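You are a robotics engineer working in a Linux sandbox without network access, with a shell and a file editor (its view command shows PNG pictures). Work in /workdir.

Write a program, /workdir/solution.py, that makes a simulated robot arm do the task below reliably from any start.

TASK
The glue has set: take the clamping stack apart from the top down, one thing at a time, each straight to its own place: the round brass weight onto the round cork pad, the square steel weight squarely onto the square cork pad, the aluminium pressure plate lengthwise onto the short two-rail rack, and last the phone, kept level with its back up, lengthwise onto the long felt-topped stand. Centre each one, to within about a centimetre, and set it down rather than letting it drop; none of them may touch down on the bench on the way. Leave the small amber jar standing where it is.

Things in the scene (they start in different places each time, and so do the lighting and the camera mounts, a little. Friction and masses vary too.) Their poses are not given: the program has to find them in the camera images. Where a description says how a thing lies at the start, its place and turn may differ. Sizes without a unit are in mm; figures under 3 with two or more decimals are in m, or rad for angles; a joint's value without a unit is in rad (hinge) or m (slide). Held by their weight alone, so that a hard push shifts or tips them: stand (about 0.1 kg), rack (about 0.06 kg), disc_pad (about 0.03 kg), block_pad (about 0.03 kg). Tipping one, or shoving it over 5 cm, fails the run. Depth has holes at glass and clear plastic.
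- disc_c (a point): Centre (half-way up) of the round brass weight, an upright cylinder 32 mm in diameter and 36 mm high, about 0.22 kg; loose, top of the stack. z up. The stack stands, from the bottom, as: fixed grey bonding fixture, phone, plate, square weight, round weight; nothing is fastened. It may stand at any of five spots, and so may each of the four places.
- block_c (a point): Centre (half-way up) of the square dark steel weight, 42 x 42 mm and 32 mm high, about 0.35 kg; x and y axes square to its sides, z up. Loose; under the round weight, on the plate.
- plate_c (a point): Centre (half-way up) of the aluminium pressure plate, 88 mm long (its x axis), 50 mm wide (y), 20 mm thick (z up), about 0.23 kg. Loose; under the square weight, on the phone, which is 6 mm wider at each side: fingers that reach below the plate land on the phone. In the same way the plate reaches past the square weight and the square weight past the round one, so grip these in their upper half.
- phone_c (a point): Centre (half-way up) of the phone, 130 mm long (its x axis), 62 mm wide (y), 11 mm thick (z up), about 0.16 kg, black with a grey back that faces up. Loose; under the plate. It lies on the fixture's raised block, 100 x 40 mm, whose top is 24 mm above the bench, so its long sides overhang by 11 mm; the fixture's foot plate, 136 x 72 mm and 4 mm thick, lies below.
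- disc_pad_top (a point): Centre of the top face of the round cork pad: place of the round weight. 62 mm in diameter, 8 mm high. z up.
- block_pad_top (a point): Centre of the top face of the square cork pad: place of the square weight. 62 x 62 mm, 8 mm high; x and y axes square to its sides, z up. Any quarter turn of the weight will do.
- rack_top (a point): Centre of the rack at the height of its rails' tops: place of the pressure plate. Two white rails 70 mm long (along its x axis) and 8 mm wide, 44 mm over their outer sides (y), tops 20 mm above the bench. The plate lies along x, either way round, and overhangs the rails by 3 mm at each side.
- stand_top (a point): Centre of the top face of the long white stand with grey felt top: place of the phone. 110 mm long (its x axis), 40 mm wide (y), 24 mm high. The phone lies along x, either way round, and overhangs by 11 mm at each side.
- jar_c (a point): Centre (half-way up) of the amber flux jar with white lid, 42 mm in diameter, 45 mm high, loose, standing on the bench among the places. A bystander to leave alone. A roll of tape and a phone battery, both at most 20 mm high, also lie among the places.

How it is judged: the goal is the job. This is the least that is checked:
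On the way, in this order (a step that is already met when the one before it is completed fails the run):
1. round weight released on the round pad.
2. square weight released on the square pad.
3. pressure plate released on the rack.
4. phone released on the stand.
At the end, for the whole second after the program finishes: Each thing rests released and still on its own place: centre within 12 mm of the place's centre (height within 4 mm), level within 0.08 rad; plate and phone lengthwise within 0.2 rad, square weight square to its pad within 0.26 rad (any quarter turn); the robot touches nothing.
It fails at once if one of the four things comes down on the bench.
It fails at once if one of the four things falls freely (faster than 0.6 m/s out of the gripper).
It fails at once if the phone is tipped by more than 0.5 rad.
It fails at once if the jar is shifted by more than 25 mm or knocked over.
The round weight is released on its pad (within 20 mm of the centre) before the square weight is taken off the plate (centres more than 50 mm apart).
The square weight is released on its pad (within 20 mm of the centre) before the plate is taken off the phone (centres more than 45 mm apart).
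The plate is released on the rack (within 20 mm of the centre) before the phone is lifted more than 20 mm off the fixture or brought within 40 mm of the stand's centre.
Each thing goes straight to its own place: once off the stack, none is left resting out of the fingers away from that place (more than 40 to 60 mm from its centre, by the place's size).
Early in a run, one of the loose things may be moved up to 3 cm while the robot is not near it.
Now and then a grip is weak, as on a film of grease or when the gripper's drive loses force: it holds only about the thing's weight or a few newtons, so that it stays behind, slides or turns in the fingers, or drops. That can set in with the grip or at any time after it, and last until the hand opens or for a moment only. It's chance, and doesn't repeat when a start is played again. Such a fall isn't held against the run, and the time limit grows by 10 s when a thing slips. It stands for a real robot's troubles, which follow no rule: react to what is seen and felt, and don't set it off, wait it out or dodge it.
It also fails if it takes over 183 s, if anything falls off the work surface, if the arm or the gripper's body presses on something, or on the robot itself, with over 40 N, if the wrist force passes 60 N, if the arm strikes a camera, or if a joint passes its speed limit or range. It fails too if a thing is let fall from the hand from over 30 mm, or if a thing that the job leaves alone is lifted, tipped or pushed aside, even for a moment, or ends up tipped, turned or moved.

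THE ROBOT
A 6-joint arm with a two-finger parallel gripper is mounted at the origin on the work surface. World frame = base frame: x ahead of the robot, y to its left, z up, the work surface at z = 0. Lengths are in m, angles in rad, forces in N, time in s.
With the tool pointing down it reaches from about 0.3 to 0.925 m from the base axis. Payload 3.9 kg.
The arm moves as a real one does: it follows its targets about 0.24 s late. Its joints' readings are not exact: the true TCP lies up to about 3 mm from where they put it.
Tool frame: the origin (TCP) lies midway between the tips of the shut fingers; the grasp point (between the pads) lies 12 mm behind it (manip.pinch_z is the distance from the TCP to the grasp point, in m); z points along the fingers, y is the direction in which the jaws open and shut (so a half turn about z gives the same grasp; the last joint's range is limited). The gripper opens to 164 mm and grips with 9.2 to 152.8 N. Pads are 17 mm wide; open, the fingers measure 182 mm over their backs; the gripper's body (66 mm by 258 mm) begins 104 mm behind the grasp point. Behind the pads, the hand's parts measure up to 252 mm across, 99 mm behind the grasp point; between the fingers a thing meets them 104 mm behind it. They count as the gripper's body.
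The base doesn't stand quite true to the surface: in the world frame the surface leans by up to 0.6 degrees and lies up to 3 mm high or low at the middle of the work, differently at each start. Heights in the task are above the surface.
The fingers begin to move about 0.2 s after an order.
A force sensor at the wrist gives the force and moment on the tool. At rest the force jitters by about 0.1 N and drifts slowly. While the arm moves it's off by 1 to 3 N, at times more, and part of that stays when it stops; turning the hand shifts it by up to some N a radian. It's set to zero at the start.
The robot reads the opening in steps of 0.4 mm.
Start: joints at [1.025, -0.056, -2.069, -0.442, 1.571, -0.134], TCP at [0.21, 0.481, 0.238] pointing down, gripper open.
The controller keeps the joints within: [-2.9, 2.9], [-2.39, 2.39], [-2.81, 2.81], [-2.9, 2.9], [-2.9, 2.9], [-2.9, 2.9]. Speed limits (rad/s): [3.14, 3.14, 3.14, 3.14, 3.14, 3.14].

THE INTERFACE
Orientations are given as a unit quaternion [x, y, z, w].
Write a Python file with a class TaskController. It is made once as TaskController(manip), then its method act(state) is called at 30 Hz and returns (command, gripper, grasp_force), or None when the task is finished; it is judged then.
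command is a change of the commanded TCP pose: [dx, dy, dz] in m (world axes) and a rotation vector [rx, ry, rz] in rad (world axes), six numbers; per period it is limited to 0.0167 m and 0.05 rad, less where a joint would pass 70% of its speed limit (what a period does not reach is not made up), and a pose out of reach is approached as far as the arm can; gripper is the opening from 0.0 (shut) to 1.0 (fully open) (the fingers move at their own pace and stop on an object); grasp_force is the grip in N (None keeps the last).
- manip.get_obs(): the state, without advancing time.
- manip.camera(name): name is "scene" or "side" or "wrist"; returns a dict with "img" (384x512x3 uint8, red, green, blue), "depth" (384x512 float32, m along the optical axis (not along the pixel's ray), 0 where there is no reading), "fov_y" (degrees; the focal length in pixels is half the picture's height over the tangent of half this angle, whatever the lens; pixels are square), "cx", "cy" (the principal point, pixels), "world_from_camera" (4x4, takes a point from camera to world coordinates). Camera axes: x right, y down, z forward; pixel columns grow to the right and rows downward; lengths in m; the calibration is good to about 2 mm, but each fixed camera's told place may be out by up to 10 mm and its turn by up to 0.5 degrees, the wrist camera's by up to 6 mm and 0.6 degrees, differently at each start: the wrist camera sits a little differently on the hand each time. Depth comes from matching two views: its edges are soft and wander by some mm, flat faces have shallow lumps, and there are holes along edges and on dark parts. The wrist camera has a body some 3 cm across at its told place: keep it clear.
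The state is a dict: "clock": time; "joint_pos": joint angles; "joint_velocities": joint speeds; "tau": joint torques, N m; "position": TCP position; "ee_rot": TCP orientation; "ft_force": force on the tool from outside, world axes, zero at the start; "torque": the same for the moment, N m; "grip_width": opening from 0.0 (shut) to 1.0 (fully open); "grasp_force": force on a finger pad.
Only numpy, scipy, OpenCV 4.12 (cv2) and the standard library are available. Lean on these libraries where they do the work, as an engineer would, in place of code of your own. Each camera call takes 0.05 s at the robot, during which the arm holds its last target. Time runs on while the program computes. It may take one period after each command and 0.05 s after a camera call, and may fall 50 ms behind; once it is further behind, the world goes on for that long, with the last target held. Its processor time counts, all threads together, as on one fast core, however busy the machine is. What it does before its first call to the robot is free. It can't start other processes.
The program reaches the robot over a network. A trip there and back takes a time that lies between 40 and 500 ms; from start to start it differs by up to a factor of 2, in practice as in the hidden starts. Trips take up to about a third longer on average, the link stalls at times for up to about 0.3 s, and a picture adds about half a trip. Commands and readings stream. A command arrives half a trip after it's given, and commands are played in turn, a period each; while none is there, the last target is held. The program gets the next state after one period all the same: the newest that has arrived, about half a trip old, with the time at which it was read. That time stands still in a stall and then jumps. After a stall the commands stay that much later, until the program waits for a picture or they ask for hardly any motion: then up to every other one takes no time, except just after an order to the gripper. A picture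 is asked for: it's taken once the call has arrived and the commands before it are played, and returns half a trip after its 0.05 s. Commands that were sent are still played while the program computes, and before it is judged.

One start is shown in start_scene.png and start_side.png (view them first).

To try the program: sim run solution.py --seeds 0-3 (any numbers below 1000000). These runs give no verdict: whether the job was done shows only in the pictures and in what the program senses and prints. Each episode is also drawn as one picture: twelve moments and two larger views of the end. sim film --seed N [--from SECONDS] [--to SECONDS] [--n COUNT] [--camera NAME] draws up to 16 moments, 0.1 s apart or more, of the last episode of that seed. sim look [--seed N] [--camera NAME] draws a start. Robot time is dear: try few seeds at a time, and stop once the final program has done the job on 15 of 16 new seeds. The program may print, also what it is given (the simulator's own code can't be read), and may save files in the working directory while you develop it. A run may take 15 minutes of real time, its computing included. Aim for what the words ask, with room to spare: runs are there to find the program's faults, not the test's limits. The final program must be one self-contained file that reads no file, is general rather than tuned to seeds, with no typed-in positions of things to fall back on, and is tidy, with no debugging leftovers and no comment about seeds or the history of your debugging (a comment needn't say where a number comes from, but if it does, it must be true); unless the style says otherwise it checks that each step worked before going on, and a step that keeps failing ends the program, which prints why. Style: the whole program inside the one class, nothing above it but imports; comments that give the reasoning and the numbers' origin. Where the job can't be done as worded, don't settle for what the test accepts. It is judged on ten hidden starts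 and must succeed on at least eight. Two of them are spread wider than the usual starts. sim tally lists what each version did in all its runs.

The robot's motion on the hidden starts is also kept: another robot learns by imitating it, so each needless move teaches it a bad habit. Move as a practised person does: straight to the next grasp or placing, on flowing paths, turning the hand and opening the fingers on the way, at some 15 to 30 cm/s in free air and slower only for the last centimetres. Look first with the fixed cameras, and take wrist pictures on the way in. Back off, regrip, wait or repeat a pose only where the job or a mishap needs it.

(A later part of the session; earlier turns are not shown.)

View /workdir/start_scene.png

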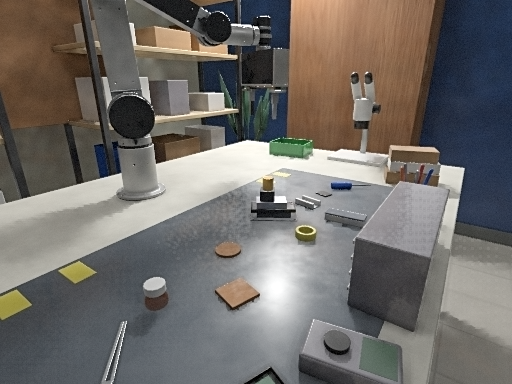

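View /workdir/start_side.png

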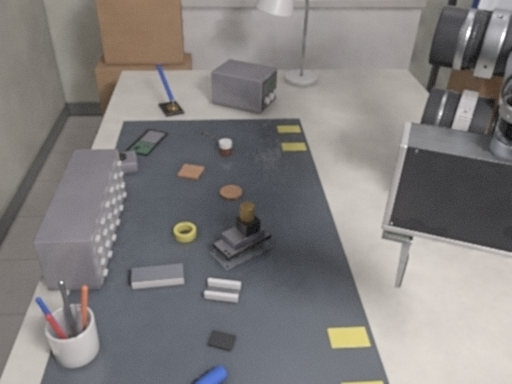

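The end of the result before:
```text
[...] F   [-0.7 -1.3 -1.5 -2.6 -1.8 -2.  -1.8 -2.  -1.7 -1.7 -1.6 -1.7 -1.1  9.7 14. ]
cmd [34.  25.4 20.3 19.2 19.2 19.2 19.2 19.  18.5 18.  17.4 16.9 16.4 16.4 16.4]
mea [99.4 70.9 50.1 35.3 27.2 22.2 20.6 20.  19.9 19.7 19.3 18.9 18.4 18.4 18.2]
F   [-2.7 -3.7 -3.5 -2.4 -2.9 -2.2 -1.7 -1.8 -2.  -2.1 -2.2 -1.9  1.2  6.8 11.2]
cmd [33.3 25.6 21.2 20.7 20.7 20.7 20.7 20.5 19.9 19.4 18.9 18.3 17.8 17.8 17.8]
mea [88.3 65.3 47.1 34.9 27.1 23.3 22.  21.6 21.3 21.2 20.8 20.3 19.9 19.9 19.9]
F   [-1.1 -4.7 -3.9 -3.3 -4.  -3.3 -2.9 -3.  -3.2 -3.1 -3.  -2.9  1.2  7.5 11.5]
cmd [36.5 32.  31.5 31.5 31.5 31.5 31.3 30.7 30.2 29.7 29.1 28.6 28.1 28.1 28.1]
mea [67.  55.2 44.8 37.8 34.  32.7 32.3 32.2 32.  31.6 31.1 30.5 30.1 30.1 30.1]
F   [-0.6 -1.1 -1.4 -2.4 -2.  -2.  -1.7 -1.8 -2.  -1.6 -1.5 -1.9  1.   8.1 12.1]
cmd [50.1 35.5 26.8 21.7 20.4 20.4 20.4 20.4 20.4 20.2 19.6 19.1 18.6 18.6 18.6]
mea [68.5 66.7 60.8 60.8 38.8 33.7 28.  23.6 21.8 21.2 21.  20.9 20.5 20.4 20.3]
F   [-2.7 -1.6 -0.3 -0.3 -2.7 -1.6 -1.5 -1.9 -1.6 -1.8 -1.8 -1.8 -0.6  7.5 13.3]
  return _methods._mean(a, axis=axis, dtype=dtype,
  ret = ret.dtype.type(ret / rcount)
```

```bash
cd /workdir; python3 - <<'E'
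s=open('solution.py').read()
def rep(a,b):
    global s
    assert s.count(a)==1,(s.count(a),a)
    s=s.replace(a,b)
def between(a,b,new):
    global s
    i=s.index(a);j=s.index(b,i);s=s[:i]+new+s[j:]

between("    PERIOD = 1 / 30","    def __init__",'''    MAT_THICKNESS = 0.001  # top faces measure this much lower over the mat than their given heights

    PERIOD = 1 / 30
    FULL_OPENING = 0.164
    GRASP_GAP = 0.011  # at each side of a part: several times the error of a wrist measurement
    RELEASE_GAP = 0.008
    CARRY_GRIP = 18.0  # five times the heaviest part's weight
    # Rigid contact builds up at about 45 N/mm (measured on the bench), too fast to answer over
    # the link. A light grip caps the force at touchdown: the pads slide on the part instead.
    LANDING_GRIP = 10.0
    SPEED = 0.27
    ACCELERATION = 0.9
    TURN_RATE = 1.2  # the interface allows 1.5 rad/s
    LOOK_SPEED = 0.13  # a picture interrupts the commands, so the hand eases off before one
    LOOK_LAG = 0.04  # how far the arm, 0.24 s late, then still trails its target
    TRIES = 5

''')
between("    def run(self):","    def is_placed",'''    def run(self):
        self.hand = self.measured_hand()
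        self.calibrate()
        self.survey()
        parts = list(self.PLACE)
        sighted = False
        for part, following in zip(parts, parts[1:] + [None]):
            if not sighted:
                yield from self.locate(part)
            for _ in range(self.TRIES):
                in_hand = yield from self.pick(part)
                if in_hand is not None and (yield from self.deliver(part, in_hand)):
                    placed, sighted = yield from self.inspect(part, following)
                    if placed:
                        break
                sighted = False
                yield from self.search(part)
                if self.is_placed(part):
                    break
                print(f"The {part} is not on the {self.PLACE[part]} yet.")
            else:
                raise RuntimeError(f"the {part} is not on its place after {self.TRIES} tries")
            self.stack_height = self.STACKED_AT[part]
        print("All four parts are on their places.")

    def locate(self, part):
        """Head for a part on the stack and measure it on the way in."""
        yield from self.look(self.vantage([part], self.hover(part))[0], ready_for=part)
        if not self.measure(part):
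            yield from self.search(part)

    def pick(self, part):
        """Grasp a part. Returns its pose in the tool frame, or None if the grasp did not take."""
        self.note_surroundings(part)
        grasp, width = self.choose_grasp(part), self.SIZE[part][1]
        above = self.at_height(grasp, max(self.top_of(part) + 0.035, self.floor(grasp)))
        yield from self.move(self.route(above) + [grasp], gentle_end=True)
        for _ in range(3):
            # The fingers start 0.2 s after the order, by when the lagging arm has arrived.
            self.opening, self.grip = 0.0, self.CARRY_GRIP
            firm = lambda: self.state["grasp_force"] > 0.7 * self.CARRY_GRIP
            yield from self.hold(2.0, until=lambda: firm() or self.width() < width + 0.001)
            yield from self.hold(0.3, until=firm)
            fits = abs(self.width() - width) < 0.005
            if fits and firm():
                self.stack_height = self.STACKED_AT[part]
                self.catch_up()
                return np.linalg.inv(self.hand) @ self.pose[part]
            print(f"No firm grip on the {part}: {self.width() * 1000:.0f} mm, {self.state['grasp_force']:.0f} N.")
            yield from self.release(max(width, self.width()))
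            if not fits:
                break
        return None

    def deliver(self, part, in_hand):
        """Carry the held part to its place and set it down. Returns whether that was done."""
        place, width = self.PLACE[part], self.width()
        lost = lambda: self.width() < width - 0.006
        target = self.choose_landing(part, in_hand, self.hand, self.furniture)[0]
        # The first lift is straight up until the fingers would be off a part that stays behind.
        for margin, lift in ((0.0, 0.04), (0.03, 0.0), (0.06, 0.0)):
            load = part, in_hand
            station = self.vantage([place], self.at_height(target, self.floor(target, load)), load, margin)[0]
            yield from self.look(station, load, lift, stop=lost)
            held = None if lost() else self.measure_held(part, in_hand)
            if held is None:
                return (yield from self.note_loss(part, in_hand))
            in_hand = held
            found = self.measure_place(place, 0.05 + margin)
            obstacles = self.obstacles(part, self.view.hand @ in_hand)
            target = self.choose_landing(part, in_hand, self.hand, obstacles)[0]
            if found:
                break
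        else:
            raise RuntimeError(f"cannot find the {place}")

        def lost_on_descent():
            if self.hand[2, 3] < target[2, 3] + 0.012:
                self.grip = self.LANDING_GRIP
            return lost()

        load = part, in_hand
        above = self.at_height(target, self.floor(target, load))
        # The loaded arm settles about 0.5 mm above its target, so aim slightly lower.
        yield from self.move(self.route(above, load) + [self.raised(target, -0.0009)], gentle_end=True, stop=lost_on_descent)
        landed = yield from self.touch_down(part, target, lost)
        if lost():
            return (yield from self.note_loss(part, in_hand))
        if not landed:
            print(f"No touchdown felt with the {part}; it is at most a few mm above the {place}.")
        self.pose[part] = target @ in_hand
        yield from self.release(width)
        return True

    def touch_down(self, part, target, lost):
        """Wait for the place to take the part's weight, creeping lower if it does not."""
        # The sensor is noisy in motion, so the load still hanging is a median of recent readings.
        hanging = np.median(self.forces)
        felt = lambda: self.state["ft_force"][2] > hanging + self.WEIGHT[part] + 1.0
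        near = lambda: self.measured_hand()[2, 3] < target[2, 3] + 0.003
        done = lambda: lost() or (felt() and near()) or self.state["ft_force"][2] > hanging + 10
        yield from self.hold(1.0, until=lambda: done() or self.measured_hand()[2, 3] < target[2, 3] + 0.0002)
        # 4 mm is well beyond the measuring error and still leaves the fingertips clear of a pad.
        while not done() and self.hand[2, 3] > target[2, 3] - 0.004:
            yield self.step(self.raised(self.hand, -0.003 * self.PERIOD))
        yield from self.hold(0.6, until=done)
        self.dbg('touch', (self.measured_hand()[2, 3] - target[2, 3]) * 1000, (self.hand[2, 3] - target[2, 3]) * 1000, hanging, self.state["ft_force"])
        return done()

    def release(self, width):
        self.opening = width + 2 * self.RELEASE_GAP
        is_open = lambda: self.width() > width + 0.001
        yield from self.hold(2.5, until=is_open)
        if not is_open():
            raise RuntimeError("the gripper does not open")

    def note_loss(self, part, in_hand):
        """The part has left the fingers: remember where, and that it may still be on the stack."""
        print(f"The {part} slipped out of the fingers.")
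        self.pose[part] = self.measured_hand() @ in_hand
        self.stack_height = self.STACKED_AT[part] + self.SIZE[part][2]
        self.opening = self.SIZE[part][1] + 2 * self.GRASP_GAP
        yield from self.hold(self.PERIOD)
        return False

    def inspect(self, part, following):
        """Leave a part just set down and check it in passing. If one picture can show the next part
        as well, it serves for both. Returns whether the part is placed and the next one measured."""
        goal = self.hover(following or part)
        station, detour = self.vantage([part, following], goal) if following else (None, np.inf)
        shared = detour < 0.035
        if not shared:
            station = self.vantage([part], goal)[0]
        lift = self.top_of(part) + 0.04 - self.hand[2, 3]
        yield from self.look(station, lift=lift, ready_for=following)
        if self.PLACE[part].endswith("pad"):  # the other two places are hidden under their parts
            self.measure(self.PLACE[part], 0.015)
        placed = self.measure(part, 0.015) and self.is_placed(part)
        return placed, placed and shared and self.measure(following)

    def search(self, part):
        """Look for a part that is not where it was expected: from above where it was last known,
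        then from higher up, then over the whole area."""
        last = self.pose[part][:3, 3].copy()
        views = [(last[:2], 0.12), (last[:2], 0.24)]
        views += [(np.add(self.AREA_CENTRE, offset), 0.24) for offset in ((-0.1, -0.25), (0.12, -0.25), (0.12, 0.25), (-0.1, 0.25))]
        for xy, height in views:
            for _ in range(2):
                # The middle of what the camera sees past the gripper lies some 4 cm ahead of the TCP.
                station = self.hand_down((*xy, 0), np.arctan2(xy[1], xy[0])) @ self.frame((-0.04, 0, 0))
                station[2, 3] = max(self.stack[2] + height, self.floor(station) + 0.02)
                lift = 0.04 * (self.hand[2, 3] < self.floor(self.hand))
                yield from self.look(station, lift=lift, ready_for=part, end_speed=0.0)
                if not self.find(part, last):
                    break
                # A distant view is not exact enough to bring the fingertips close to the bench.
                if np.linalg.norm(self.pose[part][:2, 3] - self.view.hand[:2, 3]) < 0.11:
                    return
                xy, height = self.pose[part][:2, 3], 0.12
        raise RuntimeError(f"cannot find the {part}")

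''')
rep("within some two thirds of the task's tolerances.","with some room left in the task's tolerances.")
rep("np.hypot(*offset[:2, 3]) < 0.008","np.hypot(*offset[:2, 3]) < 0.0085")
between("    def hover(self","    def visible_share",'''    def hover(self, part):
        """Hand pose a little above a part, pointing down and turned ready to grasp it."""
        centre = self.pose[part][:3, 3]
        yaw = np.arctan2(centre[1], centre[0])  # the last joint's mid-range
        if part != "round weight":
            yaw = self.near_angle(self.yaw(self.pose[part]), yaw, self.symmetry(part))
        hover = self.hand_down(centre, yaw)
        return self.at_height(hover, max(self.top_of(part) + 0.035, self.floor(hover)))

    def choose_grasp(self, part):
        """The grasp that needs the least turning of the hand and is clear of things both here and
        at the place. A lean about the jaw axis keeps the wide gripper body off tall neighbours;
        at 45 degrees each way it stands up a weight that has fallen on its side."""
        pose, options = self.pose[part], []
        upright = pose[2, 2] > 0.6
        turns = np.arange(0, 2 * np.pi, self.symmetry(part) if upright else np.pi)
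        if upright and part == "round weight":
            turns = turns + self.yaw(self.hand) - self.yaw(pose)
        bench = self.view.bench @ [*pose[:2, 3], 1]
        corner = (0.0085, self.SIZE[part][1] / 2 + self.GRASP_GAP + 0.009)  # of the open fingertips
        for turn in turns:
            for lean in (0.0, 0.25, -0.25) if upright else (np.pi / 4, -np.pi / 4):
                grasp = pose @ self.frame(yaw=turn, pitch=lean, roll=np.pi)
                if grasp[2, 2] > -0.4:
                    continue
                room = (pose[2, 3] - np.abs(grasp[2, :2]) @ corner - bench - 0.0035) / -grasp[2, 2]
                for shallow in (0.0, 0.007):
                    option = grasp @ self.frame((0, 0, min(self.BITE[part] - shallow, room)))
                    options.append((self.awkwardness(option, self.hand) + 150 * shallow, option))
        obstacles = self.obstacles(part, pose)
        extra = lambda grasp: (self.collision(grasp, part, self.GRASP_GAP, obstacles)
                               + self.choose_landing(part, np.linalg.inv(grasp) @ pose, grasp, self.furniture)[1])
        grasp, cost = self.cheapest(options, extra)
        self.dbg('grasp', grasp, grasp[2, 2], cost, self.collision(grasp, part, self.GRASP_GAP, obstacles))
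        return grasp

    def choose_landing(self, part, in_hand, start, obstacles):
        """The handiest of the equivalent hand poses that rest the part on its place, and its cost."""
        rest, from_part = self.resting_pose(part), np.linalg.inv(in_hand)
        turns = np.arange(0, 2 * np.pi, self.symmetry(part))
        if part == "round weight":
            turns = turns + self.yaw(start) - self.yaw(rest @ from_part)
        hands = [rest @ self.frame(yaw=turn) @ from_part for turn in turns]
        return self.cheapest([(self.awkwardness(hand, start), hand) for hand in hands],
                             lambda hand: self.collision(hand, part, self.RELEASE_GAP, obstacles))

    @staticmethod
    def cheapest(options, extra):
        """The best of (cost, pose) options with a further cost that is worked out only as needed."""
        best, lowest = None, np.inf
        for cost, pose in sorted(options, key=lambda option: option[0]):
            if cost >= lowest:
                break
            cost += extra(pose)
            if cost < lowest:
                best, lowest = pose, cost
        return best, lowest

    def awkwardness(self, hand, start):
        """Cost in rad: the turn from `start`, the lean, and the last joint's way from mid-range."""
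        radial = np.arctan2(hand[1, 3], hand[0, 3])
        twist = abs(self.near_angle(self.yaw(hand), radial, 2 * np.pi) - radial)
        lean = np.arccos(np.clip(-hand[2, 2], -1, 1))
        return self.turn_between(start, hand) + 2 * lean + 0.7 * twist + 10 * max(twist - 2.0, 0)

    def collision(self, hand, part, gap, points):
        """Cost of the points that lie in the open fingers, the gripper's body or the wrist."""
        x, y, z = ((points - hand[:3, 3]) @ hand[:3, :3]).T
        x, y, jaw = np.abs(x), np.abs(y), self.SIZE[part][1] / 2
        fingers = (x < 0.011) & (y > jaw + 0.003) & (y < jaw + gap + 0.012) & (z < 0.001) & (z > -0.11)
        # Sizes from the task sheet with 10 mm to spare; the wrist's box takes in the camera.
        body = (x < 0.043) & (y < 0.139) & (z < -0.101)
        wrist = (x < 0.11) & (y < 0.07) & (z < -0.19)
        return 2 * np.log1p(max(np.count_nonzero(fingers | body | wrist) - 2, 0))

    def floor(self, hand, load=None):
        """Lowest TCP height for travelling at this pose: above the jar, the tallest thing on the
        bench, and above what is left of the stack when near it."""
        near_stack = np.linalg.norm(hand[:2, 3] - self.stack[:2]) < 0.085
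        height = max(self.JAR_HEIGHT + 0.02, (self.stack_height + 0.015) * near_stack)
        height += 0.1 * (1 + hand[2, 2])  # a leaning hand's body hangs lower
        if load:
            part = hand @ load[1]
            height += max(hand[2, 3] - part[2, 3] + np.abs(part[2, :3]) @ self.SIZE[load[0]] / 2, 0.0)
        return self.stack[2] + height

    def route(self, goal, load=None, lift=0.0):
        """Poses that lead to `goal`: an optional straight lift, then a line, bent over the stack if need be."""
        route = [goal]
        if lift > 0:
            route.insert(0, self.at_height(self.hand, max(self.hand[2, 3] + lift, self.floor(self.hand, load))))
        line = np.linspace((route[0] if lift > 0 else self.hand)[:3, 3], goal[:3, 3], 30)
        poses = np.repeat(goal[None], len(line), axis=0)
        poses[:, :3, 3] = line
        floors = np.array([self.floor(pose, load) for pose in poses])
        low = np.flatnonzero((floors > line[:, 2] + 0.004) & (np.linalg.norm(line[:, :2] - self.stack[:2], axis=1) < 0.085))
        if len(low):
            ends = [i for i in sorted({low[0], low[-1]}) if 0 < i < len(line) - 1 and floors[i] > min(floors[i - 1], floors[i + 1]) + 0.001]
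            route[-1:-1] = [self.at_height(poses[i], floors[i]) for i in ends]
        return route

    def vantage(self, names, goal, load=None, margin=0.0):
        """Where on the way to `goal` to take a picture that shows the named top faces past the
        gripper and its load. Returns that hand pose and the detour it costs."""
        start = self.at_height(self.hand, max(self.hand[2, 3], self.floor(self.hand, load)))[:3, 3]
        end, anchor = goal[:3, 3], self.pose[names[-1]][:3, 3]
        station = goal.copy()
        station[:2, 3] = self.stack[:2]
        over_stack = self.floor(station, load)
        steps = np.arange(-0.12, 0.121, 0.015)
        spots = np.stack(np.meshgrid(anchor[0] + steps, anchor[1] + steps, end[2] + np.arange(0, 0.08, 0.015) + margin), -1).reshape(-1, 3)
        spots = spots[(spots[:, 2] >= over_stack) | (np.linalg.norm(spots[:, :2] - self.stack[:2], axis=1) > 0.085)]
        way = spots - start
        length = np.linalg.norm(way, axis=1)
        taken_at = spots - way * (np.minimum(self.LOOK_LAG, 0.5 * length) / (length + 1e-9))[:, None]
        shortfall = np.zeros(len(spots))
        for name in names:
            # Over half of an outline fixes both directions; a part to be grasped should show whole.
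            slack = margin + (0.006 if name in self.seen else 0.015)
            needed = 0.6 if load else 0.85
            shortfall += np.maximum(needed - self.visible_share(name, slack, taken_at, goal[:3, :3], load), 0)
        detour = length + np.linalg.norm(end - spots, axis=1) - np.linalg.norm(end - start) + 2 * shortfall
        # Near pictures are more exact, but some 6 cm should be left to correct the aim in.
        best = np.argmin(detour + 0.15 * np.abs(np.linalg.norm(spots[:, :2] - anchor[:2], axis=1) - 0.06))
        station[:3, 3] = spots[best]
        self.dbg('vantage', names, spots[best] - end, detour[best], shortfall[best])
        return station, detour[best]

''')
rep("        jaw = (self.SIZE[load[0]][1] if load else self.opening) / 2\n","        jaw = (self.SIZE[load[0]][1] if load else min(self.opening, 0.084)) / 2\n")
between("    def look(self","        knots = np.array(knots",'''    def look(self, station, load=None, lift=0.0, stop=None, ready_for=None, end_speed=LOOK_SPEED):
        """Travel to `station` and take a wrist picture without waiting for the arm to settle.
        Once they are clear of things, the fingers open for the part named in `ready_for`."""
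        for command in self.move(self.route(station, load, lift), end_speed, stop=stop):
            if ready_for and self.hand[2, 3] > self.stack[2] + self.JAR_HEIGHT + 0.01:
                self.opening = self.SIZE[ready_for][1] + 2 * self.GRASP_GAP
            yield command
        if not (stop and stop()):
            self.wrist_picture()

    def move(self, route, end_speed=0.0, gentle_end=False, stop=None):
        """Follow straight legs through the poses of `route`, with rounded corners and limited
        acceleration. The hand turns to the last pose's attitude, but not while low in a lift or descent."""
        start = self.hand
        corners = [start[:3, 3]] + [pose[:3, 3] for pose in route]
        legs = np.diff(corners, axis=0)
        lengths = np.linalg.norm(legs, axis=1) + 1e-9
        vertical = np.linalg.norm(legs[:, :2], axis=1) < 1e-6
        # A corner may use half of each leg, or nearly all of a first or last leg in free air.
        shares = np.full(len(legs), 0.5)
        shares[[0, -1]] = np.where(vertical[[0, -1]], 0.5, 0.9)
        cuts = legs * np.minimum(shares, 0.07 / lengths)[:, None]
        knots, blend = [corners[0]], np.linspace(0, 1, 20)[:, None]
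        for i in range(1, len(legs)):
            knots.extend(corners[i] - (1 - blend) ** 2 * cuts[i - 1] + blend ** 2 * cuts[i])
''')
between("        leg = np.argmax(np.linalg.norm(legs","        turned = phase",'''        first = 0.6 * lengths[0] if vertical[0] and legs[0, 2] > 0 and len(legs) > 1 else 0.0
        last = s[-1] - (0.55 * lengths[-1] if vertical[-1] and len(legs) > 1 else 0.0)
        phase = np.clip((s - first) / (last - first), 0, 1)
''')
rep('''    def measured_hand(self, state=None):
        state = state or self.state
        hand = self.frame(state["position"])
        hand[:3, :3] = Rotation.from_quat(state["ee_rot"]).as_matrix()
''','''    def catch_up(self):
        """With the arm at rest, adopt its pose if the controller has cut a command short."""
        measured = self.measured_hand()
        if np.linalg.norm(measured[:3, 3] - self.hand[:3, 3]) > 0.004 or self.turn_between(measured, self.hand) > 0.03:
            self.dbg('CATCH UP', measured, self.hand)
            self.hand = measured

    def measured_hand(self):
        hand = self.frame(self.state["position"])
        hand[:3, :3] = Rotation.from_quat(self.state["ee_rot"]).as_matrix()
''')
rep("        self.state = state\n","        self.state = state\n        self.forces.append(state[\"ft_force\"][2])\n")
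rep("        self.state = None\n","        self.state = None\n        self.forces = deque(maxlen=15)  # recent upward forces on the tool\n")
rep("from types import","from collections import deque\nfrom types import")
rep("        self.speed = min(self.speed, self.LOOK_SPEED)\n","")
rep("meets its dark side 130.7 mm behind the TCP (found by touching the\n        # bench). The fingertips' soft depth edge, some 5 mm short of it, guards against a false rim.",
    "meets its dark side 131.7 mm behind the TCP (found by touching the\n        # bench). The fingertips, which the soft depth shows some 7 mm short, guard against a false rim.")
s=s.replace("0.1307","0.1317");rep("by_tips = -0.005","by_tips = -0.007")
between("        inside = np.abs(self.apply(np.linalg.inv(self.pose[part])","    def fit(self",'''
    def obstacles(self, part, pose):
        """The furniture and what stands up in the latest picture, apart from the hand and this part."""
        points = self.view.points[self.view.heights > 0.005]
        own = (np.abs(self.apply(np.linalg.inv(pose), points)) < np.array(self.SIZE[part]) / 2 + 0.006).all(axis=1)
        x, _, z = self.apply(np.linalg.inv(self.view.hand), points).T
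        return np.vstack([points[~own & ((z > 0.015) | (np.abs(x) > 0.05))], self.furniture])

    def find(self, part, last):
        """Look for a part anywhere in the latest picture, flat, tilted or on its side, by trying
        its outlines on each raised patch that faces up. `last` is where it was last known."""
        view, size = self.view, self.SIZE[part]
        depth = cv2.medianBlur(view.shot["depth"], 5)
        points = self.apply(view.camera, self.unproject(dict(view.shot, depth=cv2.GaussianBlur(depth, (5, 5), 1.2))))
        normals = np.cross(*np.gradient(points, axis=(0, 1)))
        upward = np.abs(normals[..., 2]) > 0.75 * np.linalg.norm(normals, axis=-1)
        heights = points[..., 2] - points[..., :2] @ view.bench[:2] - view.bench[2]
        raised = (heights > min(size) - 0.005) & (heights < 0.13) & (self.apply(np.linalg.inv(view.hand), points)[..., 2] > 0.005)
        mask = cv2.erode((upward & raised & (depth > 0)).astype(np.uint8), np.ones((3, 3)))
        count, labels, stats, _ = cv2.connectedComponentsWithStats(mask, connectivity=4)
        mat = np.median(view.shot["img"][np.abs(heights) < 0.002])

        # Outlines of the upward face: as the part stands, and for a weight, lying. A lying
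        # cylinder shows a strip as wide as its chord at the fit's 4 mm tolerance.
        lying = {"round weight": (size[2], 0.021, size[0]), "square weight": (size[2], size[1], size[0])}
        outlines = [(part, size)] + ([("square side", lying[part])] if part in lying else [])
        best = None
        for label in np.flatnonzero(stats[1:, cv2.CC_STAT_AREA] > 120) + 1:
            patch = points[labels == label]
            red, green, blue = np.median(view.shot["img"][labels == label], axis=0)
            brass = red - blue > 0.09 * (red + green + blue)
            # Only the round weight is brass, and the jar's white lid must not pass for the dark one.
            if brass != (part == "round weight") or (part == "square weight" and green > 1.3 * mat):
                continue
            centre = patch.mean(axis=0)
            if np.linalg.norm(patch - centre, axis=1).max() > 0.8 * np.hypot(*size[:2]):
                continue
            slope = np.linalg.lstsq(patch[:, :2] - centre[:2], patch[:, 2] - centre[2], rcond=None)[0]
            for name, outline in outlines:
                rolled = name != part and part == "round weight"
                if rolled or np.hypot(*(slope - view.bench[:2])) < 0.06:
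                    height = np.percentile(heights[labels == label], 85 if rolled else 50)
                    face = self.on_bench(view, centre[:2], height)
                else:
                    face = self.frame(centre, pitch=-np.arctan(slope[0]), roll=np.arcsin(slope[1] / np.sqrt(1 + slope @ slope)))
                fit = self.fit(name, outline, face, 0.3 * size[0], np.pi / 2)
                if not fit.good or (best and fit.agreement <= best.agreement) or fit.pose[2, 3] < self.stack[2] + outline[2] / 2 - 0.006:
                    continue
                if name != part:
                    # Its two ends look alike; the top has most likely toppled away from where it fell.
                    away = np.sign(fit.pose[:3, 0] @ (fit.pose[:3, 3] - last) + 1e-9)
                    fit.pose = fit.pose @ self.frame(pitch=away * np.pi / 2)
                best = fit
        if best:
            self.pose[part] = best.pose
            self.dbg('found', part, best.pose, best.pose[2, 2])
        return best is not None

''')
rep("good=good, score=score.max())","good=good,\n                               score=score.max(), agreement=hits - 3 * misses)")
rep('''shows, the turn of the parts below, and the obstacles to the grasp."""''','''and the turn of the part below."""''')
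rep("the bench's height, the part's place if it\n        and the turn","the bench's height, any place not yet\n        measured, and the turn")
rep('''        points = self.apply(camera, self.unproject(shot, 2)[shot["depth"][::2, ::2] > 0])
''','''        # Readings at a jump in depth float between the two surfaces and are left out.
        depth = cv2.medianBlur(shot["depth"], 3)
        smooth = cv2.morphologyEx(depth, cv2.MORPH_GRADIENT, np.ones((3, 3))) < 0.04 * depth
        points = self.apply(camera, self.unproject(shot, 2)[(smooth & (shot["depth"] > 0))[::2, ::2]])
''')
rep("        return SimpleNamespace(shot=shot","        bench[2] -= self.MAT_THICKNESS\n        return SimpleNamespace(shot=shot")
rep('''    @staticmethod
    def grid(''','''    def hand_down(self, position, yaw):
        return self.frame(position, yaw, roll=np.pi)

    @staticmethod
    def grid(''')
rep("good = hits > 0.2 and","good = hits > 0.15 and")
open('solution.py','w').write(s)
E
OMP_NUM_THREADS=1 OPENBLAS_NUM_THREADS=1 python3 dev/t1.py | grep -v calib | head -12; sh dev/go.sh 2-5 > dev/out.txt; cut -c1-170 dev/out.txt
```

```text
0 ('round weight', [0.85, 0.32, 0.79, 0.31]) 2.55 0.75 3254 0.7896394410711559
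1 ('round weight', [0.95, 0.3, 0.48, 0.27]) 0.0 0.79 2995 0.7865282819435016
2 ('round weight', [1.07, 0.4, 0.79, 0.36]) 2.75 1.02 3080 0.8016960345439271
3 ('round weight', [1.0, 0.05, 0.72, 0.49]) 0.0 0.85 3409 0.793007677740212
4 ('round weight', [0.98, 0.11, 0.79, 0.33]) 0.0 0.75 3043 0.7942610551778904
5 ('round weight', [0.84, 0.21, 0.64, -0.13]) 2.75 0.87 3015 0.7899759066205871
6 ('round weight', [1.0, 0.4, 0.78, 0.36]) 0.39 0.97 3219 0.7932796463620468
7 ('round weight', [0.85, 0.19, 0.8, 0.32]) 2.95 0.84 3173 0.7852035732720503
8 ('round weight', [1.14, 0.39, 0.79, 0.32]) 2.95 0.74 3182 0.7886047026237182
9 ('round weight', [1.0, 0.3, 0.58, 0.18]) 2.55 0.75 3148 0.7943345147178238
10 ('round weight', [0.89, 0.26, 0.52, 0.02]) 2.95 0.62 3050 0.7888323329542068
11 ('round weight', [1.03, 0.07, 0.78, 0.35]) 0.0 0.57 3410 0.8006453523287909
seed 2: ran (32.87 s, 0.58 s of it while the program computed)
  peaks (forces smoothed over 0.04 s; joint_speed as a share of its limit): {'wrist_N': 11.62, 'joint_speed': 0.19}
  printed:
      0.0 calib [ 3.37  -1.576 -0.995] -0.995 0.606
      0.0 round weight 1.02 0.354 0.788 0.36
      0.0 round pad 1.409 1.238 0.532 0.256
      0.0 round pad 1.238 0.0 0.768 -0.484
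      0.0 naming [122, 99]
      0.0 stand 1.571 0.114 0.74 0.0
      0.0 rack 0.472 0.01 0.836 -0.264
      0.0 vantage ['round weight'] [-0.015  0.06   0.   ] 0.001 0.0
      4.46 fit round weight True [0.99 0.01 1.99 0.14] (array([ 497.1, -280.6,  120.4]), -0.479)
      4.46 fit round pad True [ 0.99  0.    1.85 -0.25] (array([ 601.4, -133.5,    5.5]), -0.0)
      4.46 fit square pad True [ 0.85  0.15  2.04 -0.34] (array([ 601.7, -134. ,    5.5]), 0.089)
      4.46 fit round pad True [ 0.99  0.    1.85 -0.25] (array([ 601.4, -133.5,    5.5]), -0.0)
      4.46 fit square weight True [0.27 0.01 0.69 0.24] (array([ 495.9, -281. ,   84.5]), -0.426)
      4.46 grasp (array([ 497.1, -280.6,   94.4]), -0.479) -1.0 0.218 0.0
      6.15 vantage ['round pad'] [-0.03  -0.045  0.015] 0.0 0.0
      7.06 fit round weight True [ 1.    0.06  1.08 -0.  ] (array([ 547.8, -212.3,  134.9]), -0.479)
      7.06 held [0.133 0.    1.796] 0.0 345
      7.06 fit round pad True [ 1.    0.    0.01 -0.15] (array([ 601.3, -133.6,    4.8]), -0.0)
      8.64 touch 0.302 -0.9 -1.583 [-1.321 -0.602  3.13 ]
      9.02 vantage ['round weight', 'square weight'] [0.015 0.06  0.   ] 0.01 0.0
      9.95 fit round pad True [ 0.48  0.    0.02 -0.09] (array([ 602. , -133.1,    5. ]), -0.0)
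      9.95 fit round weight True [ 0.99  0.01  1.68 -0.01] (array([ 601.4, -135. ,   41. ]), -0.479)
      9.95 fit square weight True [0.98 0.01 0.78 0.06] (array([ 496.7, -279.8,   84. ]), -0.381)
      9.95 fit plate True [0.4  0.   1.21 0.14] (array([ 501.4, -285. ,   52. ]), -0.498)
      9.95 grasp (array([ 496.7, -279.8,   61. ]), -0.381) -1.0 0.748 0.0
      11.61 vantage ['square pad'] [-0.015 -0.075  0.   ] 0.001 0.0
      13.71 fit square weight True [ 0.89  0.02  1.04 -0.01] (array([522.4, 138.5,  96.4]), -0.392)
      13.71 held [-0.048  0.     1.375] 0.0 674
      13.71 fit square pad True [ 0.66  0.    0.29 -0.33] (array([530.7, 251. ,   7.5]), 1.218)
      15.23 touch 0.27 -0.9 -2.307 [-2.648 -1.12   2.484]
      15.59 vantage ['square weight', 'plate'] [0.   0.06 0.  ] 1.7 0.85
      15.59 vantage ['square weight'] [-0.016  0.461  0.   ] 0.015 0.0
      16.4 fit square pad True [0.26 0.01 0.26 0.15] (array([529.7, 252.3,   7.8]), 1.218)
      16.4 fit square weight True [ 0.86  0.01  0.82 -0.06] (array([530.8, 250.7,  39.8]), -0.403)
      16.4 vantage ['plate'] [0.   0.06 0.  ] 0.0 0.0
      18.23 fit plate True [0.99 0.   0.02 0.13] (array([ 501.6, -285.1,   52. ]), -0.512)
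      18.23 fit phone True [0.28 0.01 1.5  0.4 ] (array([ 501.4, -287.2,   32. ]), -0.443)
      18.23 grasp (array([ 501.6, -285. ,   38. ]), -0.512) -1.0 0.486 0.0
      20.15 vantage ['rack'] [-0.03 -0.06  0.  ] 0.012 0.0
      21.55 fit plate True [ 0.73  0.01  0.44 -0.03] (array([457.2, -61.4,  83.1]), -0.406)
      21.55 held [-0.271  0.     1.418] 0.0 1389
      21.55 fit rack True [ 0.59  0.03  2.3  -0.17] (array([474.2,  60.3,  18.2]), 2.734)
      23.17 touch 0.683 -0.9 -1.549 [-3.227 -0.888  8.169]
      23.53 vantage ['plate', 'phone'] [-0.015  0.12   0.06 ] 1.023 0.5
      23.53 vantage ['plate'] [-0.072  0.318  0.015] 0.035 0.0
      24.21 fit plate True [0.99 0.01 1.46 0.1 ] (array([475.7,  59.6,  39. ]), -0.413)
      24.21 vantage ['phone'] [-0.015  0.06   0.   ] 0.0 0.0
      25.52 fit phone True [0.99 0.01 0.1  0.38] (array([ 501.2, -286.3,   32. ]), -0.445)
      25.52 grasp (array([ 501.1, -286.3,   15. ]), -0.445) -1.0 0.665 0.0
      27.15 vantage ['stand'] [-0.03 -0.06  0.  ] 0.0 0.0
      28.72 fit phone True [ 0.62  0.01  1.06 -0.03] (array([635.4, -54.9,  78. ]), -0.578)
      28.72 held [-1.829  0.     1.319] 0.0 2453
      28.72 fit stand True [0.73 0.   1.18 0.02] (array([685.2,  35.1,  21.7]), 2.66)
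      30.24 touch 0.86 -0.9 -1.158 [0.587 0.087 1.662]
      30.61 vantage ['phone'] [-0.045  0.03   0.03 ] 0.122 0.0
      31.28 fit phone True [0.97 0.02 0.88 0.42] (array([686.8,  34.5,  33.3]), -0.474)
    All four parts are on their places.
    saved 221863992
seed 3: ran (35.05 s, 0.56 s of it while the program computed)
  peaks (forces smoothed over 0.04 s; joint_speed as a share of its limit): {'wrist_N': 18.07, 'joint_speed': 0.38}
  printed:
      0.0 calib [-1.249 -0.718  4.025] 4.025 3.786
      0.0 round weight 1.017 0.076 0.776 0.384
      0.0 round pad 1.382 1.237 0.44 -0.192
      0.0 round pad 1.237 0.0 0.512 0.108
      0.0 naming [121, 90]
      0.0 stand 1.592 0.219 0.808 -0.3
      0.0 rack 0.403 0.008 0.528 0.12
      0.0 vantage ['round weight'] [-0.045  0.045  0.015] 0.001 0.0
      3.66 fit round weight True [ 0.94  0.04  1.53 -0.4 ] (array([568. ,  49.9, 120.3]), 0.077)
      3.66 fit stand True [ 0.99  0.    1.32 -0.14] (array([507.6, 319.8,  22.3]), 2.776)
      3.66 fit square weight True [0.3  0.03 1.54 0.05] (array([569. ,  50.2,  84.3]), 0.621)
      3.66 grasp (array([568.2,  50. ,  94.3]), 0.077) -1.0 0.195 0.0
      5.51 vantage ['round pad'] [-0.03  -0.06   0.015] 0.0 0.0
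      6.34 fit round weight True [ 0.91  0.05  0.78 -0.03] (array([598.9, 105.7, 135. ]), 0.077)
      6.34 held [-0.343  0.     1.826] 0.0 332
      6.34 fit round pad True [ 0.99  0.    0.06 -0.04] (array([626.9, 199.9,   5.9]), 0.0)
      6.34 fit square pad True [ 0.84  0.15  0.87 -0.13] (array([626.8, 200.1,   5.9]), 0.449)
      6.34 fit round pad True [ 0.99  0.    0.06 -0.04] (array([626.9, 199.9,   5.9]), 0.0)
      8.95 touch -0.847 -3.0 -2.173 [-1.495 -0.517  1.955]
      9.38 vantage ['round weight', 'square weight'] [-0.03   0.015  0.045] 0.076 0.0
      9.38 vantage ['round weight'] [0.028 0.075 0.   ] 0.008 0.0
      10.44 fit round pad True [ 0.53  0.    0.02 -0.07] (array([627. , 199.7,   5.6]), 0.0)
      10.44 fit round weight True [ 0.96  0.04  1.53 -0.22] (array([627. , 199.5,  41.6]), 0.077)
      10.44 vantage ['square weight'] [-0.045  0.015  0.015] 0.065 0.0
      11.24 fit square weight True [ 0.48  0.03  1.23 -0.17] (array([570. ,  49.3,  84.1]), 0.569)
      11.24 fit plate True [0.38 0.   1.02 0.04] (array([571. ,  52.4,  52.1]), 0.508)
      11.24 grasp (array([570.1,  49.4,  61.1]), 0.569) -1.0 1.299 0.0
      13.05 vantage ['square pad'] [0.03  0.075 0.   ] 0.001 0.0
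      14.38 fit square weight True [ 0.75  0.02  1.11 -0.  ] (array([498.2, -73.4,  99.5]), -0.084)
      14.38 held [-0.798 -0.     1.781] 0.0 601
      14.38 fit square pad True [0.54 0.   0.36 0.02] (array([ 448.6, -181.8,    3. ]), 1.325)
      16.82 touch -0.252 -2.4 -3.047 [-1.818  0.399  2.148]
      17.27 vantage ['square weight', 'plate'] [-0.12  -0.06   0.075] 1.39 0.65
      17.27 vantage ['square weight'] [-0.122 -0.219  0.   ] 0.015 0.0
      18.47 fit square pad True [0.22 0.01 1.22 0.08] (array([ 445.8, -182.5,    3.4]), 1.357)
      18.47 fit square weight True [ 0.99  0.    1.63 -0.1 ] (array([ 450.1, -181.3,   35.4]), -0.192)
      18.47 vantage ['plate'] [-0.03  -0.045  0.   ] 0.0 0.0
      19.65 fit plate True [ 0.99  0.01  0.06 -0.12] (array([570.3,  52.1,  51.9]), 0.493)
      19.65 fit rack True [ 1.    0.    1.47 -0.49] (array([ 637.4, -109. ,   16.5]), 0.032)
      19.65 fit phone True [0.3  0.01 0.19 0.26] (array([570.4,  51.4,  31.9]), 0.47)
      19.65 grasp (array([570.4,  52.2,  37.9]), 0.493) -1.0 0.92 0.0
      21.53 vantage ['rack'] [-0.03  0.06  0.  ] 0.0 0.0
      22.5 fit plate True [0.68 0.01 0.58 0.02] (array([595.6, -13. ,  84.9]), 0.162)
      22.5 held [0.191 0.    1.613] 0.0 1404
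      22.5 fit rack True [ 1.    0.    1.08 -0.46] (array([ 638.8, -109.8,   16.5]), 0.03)
      24.82 touch -0.138 -2.3 -2.401 [-1.142  0.047  1.526]
      25.25 vantage ['plate', 'phone'] [-0.015 -0.06   0.015] 0.021 0.0
      26.27 fit plate True [ 0.98  0.01  0.55 -0.07] (array([ 639.5, -107.6,   36.5]), 0.039)
      26.27 fit phone True [0.83 0.   0.2  0.26] (array([570.7,  49.2,  32. ]), 0.462)
      26.27 grasp (array([570.8,  49.3,  15. ]), 0.462) -1.0 1.777 0.0
      28.07 vantage ['stand'] [-0.03  -0.075  0.03 ] 0.027 0.0
      29.53 fit phone True [ 0.6   0.01  0.3  -0.05] (array([497.6, 206.7, 102.2]), -0.268)
      29.53 held [ 0.419 -0.     1.446] 0.0 2536
      29.53 fit stand True [ 0.7   0.    0.39 -0.02] (array([508.4, 320.6,  21.5]), 2.777)
      32.08 touch -0.56 -2.7 -1.632 [-1.025 -0.805  1.507]
      32.55 vantage ['phone'] [-0.06   0.03   0.015] 0.133 0.0
      33.24 fit phone True [0.97 0.02 1.44 0.31] (array([511.5, 321.9,  31.8]), -0.359)
    All four parts are on their places.
    saved 221864162
seed 4: ran (39.35 s, 0.52 s of it while the program computed)
  peaks (forces smoothed over 0.04 s; joint_speed as a share of its limit): {'wrist_N': 13.88, 'joint_speed': 0.3}
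  printed:
      0.0 calib [-2.675 -0.787 -3.511] -3.511 -1.653
      0.0 round weight 0.989 0.046 0.78 0.332
      0.0 round pad 1.282 1.266 0.352 0.296
      0.0 round pad 1.266 0.0 0.764 -0.424
      0.0 naming [90, 116]
      0.0 stand 1.611 0.315 0.74 0.168
      0.0 rack 0.742 0.038 0.76 0.04
      0.0 vantage ['round weight'] [-0.015  0.06   0.   ] 0.001 0.0
      4.62 fit round weight True [ 0.95  0.04  1.55 -0.72] (array([ 485.8, -282.9,  127. ]), -0.535)
      4.62 fit square pad True [ 0.99  0.    0.01 -0.28] (array([570.1, -92.5,  11.2]), 0.107)
      4.62 fit round pad True [ 1.    0.15  0.26 -0.21] (array([570.2, -93.1,  11.2]), 0.196)
      4.62 fit square pad True [ 0.99  0.    0.01 -0.28] (array([570.1, -92.5,  11.2]), 0.107)
      4.62 fit square weight True [ 0.24  0.02  1.61 -0.32] (array([ 481.7, -282.7,   91.1]), -0.251)
      4.62 grasp (array([ 485.6, -282.9,  101. ]), -0.535) -1.0 0.909 0.0
      6.57 vantage ['round pad'] [-0.03  -0.075  0.015] 0.016 0.0
      8.93 fit round weight True [ 0.78  0.06  1.83 -0.01] (array([348.5, 185.2, 122.6]), -0.535)
      8.93 held [-0.908  0.     2.159] 0.0 261
      8.93 fit round pad False [0.1  0.01 1.81 0.21] (array([355.1, 324. ,  11.9]), 0.0)
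      8.93 vantage ['round pad'] [-0.016 -0.045  0.03 ] 0.012 0.0
      9.46 fit round weight True [ 0.79  0.06  1.59 -0.01] (array([337.6, 239.8, 122.1]), -0.535)
      9.46 held [0.284 0.    0.02 ] 0.0 267
      9.46 fit round pad True [0.83 0.01 0.63 0.21] (array([355.5, 325.1,  11.8]), -0.0)
      11.97 touch -1.197 -3.0 -2.344 [-0.239  0.318  1.195]
      12.38 vantage ['round weight', 'square weight'] [-0.015  0.06   0.   ] 1.7 0.85
      12.38 vantage ['round weight'] [-0.141  0.488  0.   ] 0.018 0.0
      13.38 fit round pad True [0.39 0.01 0.49 0.05] (array([356. , 324.1,  11.9]), -0.0)
      13.38 fit round weight True [ 0.93  0.03  1.62 -0.24] (array([354.9, 324.3,  47.9]), -0.535)
      13.38 vantage ['square weight'] [-0.015  0.06   0.   ] 0.0 0.0
      15.42 fit square weight True [ 0.97  0.03  1.   -0.37] (array([ 482.4, -281.4,   90.8]), -0.29)
      15.42 fit plate True [ 0.43  0.01  1.17 -0.04] (array([ 477.6, -283.9,   58.8]), -0.214)
      15.42 grasp (array([ 482.3, -281.4,   74.8]), -0.29) -1.0 1.883 0.0
      17.21 vantage ['square pad'] [-0.03 -0.06  0.  ] 0.0 0.0
      18.23 fit square weight True [0.8  0.02 1.69 0.07] (array([ 524.9, -190.6,  109.2]), 0.013)
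      18.23 held [0.389 0.    2.129] 0.0 575
      18.23 fit square pad True [ 1.    0.    1.44 -0.17] (array([570.6, -93.5,  10.4]), 0.137)
      20.65 touch -0.749 -2.8 -3.617 [-1.213  1.315  1.012]
      21.08 vantage ['square weight', 'plate'] [-0.03  0.06  0.  ] 0.035 0.0
      22.26 fit square pad True [0.31 0.02 0.09 0.11] (array([570.5, -93.4,  10.4]), 0.131)
      22.26 fit square weight True [ 0.98  0.01  1.89 -0.19] (array([569.2, -94.5,  42.4]), 0.179)
      22.26 fit plate True [ 0.89  0.01  0.48 -0.2 ] (array([ 477.8, -283.3,   58.5]), -0.215)
      22.26 fit phone True [0.15 0.   1.62 0.35] (array([ 470.7, -283.3,   38.6]), -0.192)
      22.26 grasp (array([ 477.7, -283.3,   44.5]), -0.215) -1.0 0.537 0.0
      24.13 vantage ['rack'] [ 0.   -0.06  0.  ] 0.0 0.0
      25.51 fit plate True [ 0.62  0.01  0.56 -0.03] (array([470. , -65.2,  88.7]), -0.024)
      25.51 held [-0.957  0.     1.832] 0.0 1226
      25.51 fit rack True [ 0.99  0.02  1.13 -0.65] (array([473.9,  40.1,  23.3]), -0.018)
      27.79 touch -0.771 -2.7 -2.566 [-0.567  0.878  1.845]
      28.19 vantage ['plate', 'phone'] [-0.045  0.12   0.06 ] 0.038 0.0
      28.19 vantage ['plate'] [-0.042  0.248  0.015] 0.019 0.0
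      28.98 fit plate True [ 0.92  0.01  0.83 -0.12] (array([475.2,  40.3,  43.2]), -0.021)
      28.98 vantage ['phone'] [-0.015  0.06   0.   ] 0.0 0.0
      30.11 fit phone True [0.98 0.02 1.32 0.11] (array([ 472.4, -281.3,   38.5]), -0.204)
      30.11 grasp (array([ 472.2, -281.3,   21.5]), -0.204) -1.0 0.934 0.0
      31.88 vantage ['stand'] [-0.03 -0.06  0.  ] 0.0 0.0
      33.96 fit phone True [0.56 0.02 0.16 0.02] (array([633.6,  96.2,  84.1]), -0.385)
      33.96 held [-2.43  -0.     1.583] 0.0 2210
      33.96 fit stand True [ 0.82  0.    1.47 -0.18] (array([683.7, 196.9,  24.7]), 2.789)
      36.27 touch -0.419 -2.4 -1.442 [-0.389  0.898  1.934]
      36.72 vantage ['phone'] [-0.06   0.03   0.045] 0.161 0.0
      37.27 fit phone True [0.95 0.04 1.51 0.23] (array([686.4, 198.5,  35.6]), -0.355)
    All four parts are on their places.
    saved 221864113
seed 5: ran (33.69 s, 0.6 s of it while the program computed)
  peaks (forces smoothed over 0.04 s; joint_speed as a share of its limit): {'wrist_N': 11.83, 'joint_speed': 0.32}
  printed:
      0.0 calib [-5.777 -2.171 -1.688] -1.688 -1.554
      0.0 round weight 0.947 0.148 0.792 0.304
      0.0 round pad 1.472 1.248 0.42 0.128
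      0.0 round pad 1.248 0.016 0.488 0.108
      0.0 naming [122, 100]
      0.0 stand 1.663 0.318 0.812 -0.288
      0.0 rack 0.535 0.004 0.536 -0.028
      0.0 vantage ['round weight'] [-0.03   0.045  0.   ] 0.0 0.0
      4.05 fit round weight True [ 0.95  0.04  1.95 -0.4 ] (array([611.5, -84.9, 121.5]), -0.149)
      4.05 fit square weight True [0.3  0.02 1.08 0.05] (array([613.3, -83.9,  85.5]), -0.097)
      4.05 grasp (array([611.5, -84.8,  95.5]), -0.149) -1.0 0.208 0.0
      5.75 vantage ['round pad'] [-0.03  -0.045  0.015] 0.0 0.0
      6.65 fit round weight True [0.75 0.05 1.09 0.  ] (array([657.9, -12.2, 128.7]), -0.149)
      6.65 held [0.055 0.    2.283] 0.0 265
      6.65 fit round pad True [ 1.    0.    0.95 -0.11] (array([713.3,  64.9,   6.5]), -0.0)
      6.65 fit square pad True [ 0.85  0.15  1.88 -0.18] (array([713.5,  64.6,   6.5]), 0.635)
      6.65 fit round pad True [ 1.    0.    0.95 -0.11] (array([713.3,  64.9,   6.5]), -0.0)
      8.82 touch -0.626 -2.5 -1.672 [-0.788 -0.371  2.204]
      9.19 vantage ['round weight', 'square weight'] [-0.03   0.045  0.   ] 0.042 0.0
      9.19 vantage ['round weight'] [0.055 0.074 0.   ] 0.008 0.0
      9.99 fit round pad True [0.51 0.01 0.03 0.06] (array([713.2,  64.8,   6.4]), -0.0)
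      9.99 fit round weight True [ 0.97  0.03  1.51 -0.17] (array([714.5,  64.4,  42.4]), -0.149)
      9.99 vantage ['square weight'] [-0.03   0.03   0.015] 0.05 0.0
      10.69 fit square weight True [ 0.71  0.02  1.23 -0.3 ] (array([615. , -83.7,  84.9]), -0.161)
      10.69 fit plate True [ 0.29  0.    1.55 -0.  ] (array([608.9, -81. ,  52.9]), -0.094)
      10.69 grasp (array([615. , -83.6,  61.9]), -0.161) -1.0 0.818 0.0
      12.32 vantage ['square pad'] [-0.03   0.015  0.   ] 0.065 0.0
      13.88 fit square weight True [0.68 0.02 1.43 0.09] (array([433.1, 117.3,  98.6]), -0.374)
      13.88 held [-0.559 -0.     1.925] 0.0 505
      13.88 fit square pad True [ 0.63  0.01  0.43 -0.1 ] (array([447.7, 115.9,   8. ]), 1.083)
      15.46 touch 1.032 -0.9 -3.358 [-0.137 -1.779  1.044]
      15.87 vantage ['square weight', 'plate'] [-0.12   0.03   0.075] 0.988 0.45
      15.87 vantage ['square weight'] [-0.176  0.167  0.   ] 0.03 0.0
      16.77 fit square pad True [0.28 0.01 0.41 0.04] (array([447.8, 115.4,   8. ]), 1.103)
      16.77 fit square weight True [ 0.98  0.02  1.23 -0.15] (array([448.7, 116. ,  40. ]), -0.536)
      16.77 vantage ['plate'] [-0.045  0.045  0.   ] 0.0 0.0
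      17.8 fit plate True [ 0.99  0.    1.47 -0.12] (array([608.9, -79.6,  53.1]), -0.114)
      17.8 fit phone True [0.26 0.01 0.44 0.44] (array([614.4, -82.7,  33.1]), -0.042)
      17.8 grasp (array([608.9, -79.5,  39.1]), -0.114) -1.0 1.026 0.0
      19.46 vantage ['rack'] [-0.045 -0.06   0.   ] 0.035 0.0
      21.32 fit plate True [0.62 0.01 0.5  0.03] (array([461.1, 236.2,  83.5]), -0.377)
      21.32 held [-0.06   0.     2.156] 0.0 1229
      21.32 fit rack True [ 0.73  0.02  2.25 -0.51] (array([485.4, 334.7,  21.3]), 2.864)
      23.51 touch -0.584 -2.4 -1.709 [-0.334 -1.017  2.531]
      23.88 vantage ['plate', 'phone'] [-0.06   0.12   0.075] 1.632 0.8
      23.88 vantage ['plate'] [-0.159  0.327  0.03 ] 0.03 0.0
      24.71 fit plate True [ 0.82  0.02  0.69 -0.02] (array([485.9, 335.2,  41.4]), -0.294)
      24.71 vantage ['phone'] [-0.03  0.06  0.  ] 0.0 0.0
      26.15 fit phone True [0.97 0.02 1.37 0.17] (array([612.1, -81. ,  33. ]), -0.022)
      26.15 grasp (array([612.1, -80.9,  16. ]), -0.022) -1.0 0.765 0.0
      27.82 vantage ['stand'] [0.03 0.06 0.  ] 0.0 0.0
      28.91 fit phone True [ 0.55  0.01  0.66 -0.03] (array([ 564.6, -160.8,   78.8]), -0.463)
      28.91 held [-2.082  0.     1.749] 0.0 2268
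      28.91 fit stand True [ 0.61  0.    1.5  -0.13] (array([ 507.4, -248.2,   20.6]), 2.632)
      30.93 touch -0.408 -2.1 -1.102 [-0.249  0.097  2.366]
      31.29 vantage ['phone'] [-0.06   0.045  0.03 ] 0.16 0.0
      32.02 fit phone True [0.97 0.03 0.73 0.14] (array([ 509.9, -249. ,   31.6]), -0.508)
    All four parts are on their places.
    saved 221863917
seed 2 drawn, picture: /workdir/pics/film_26_2.png
seed 3 drawn, picture: /workdir/pics/film_26_3.png
seed 4 drawn, picture: /workdir/pics/film_26_4.png
seed 5 drawn, picture: /workdir/pics/film_26_5.png
4 run
```

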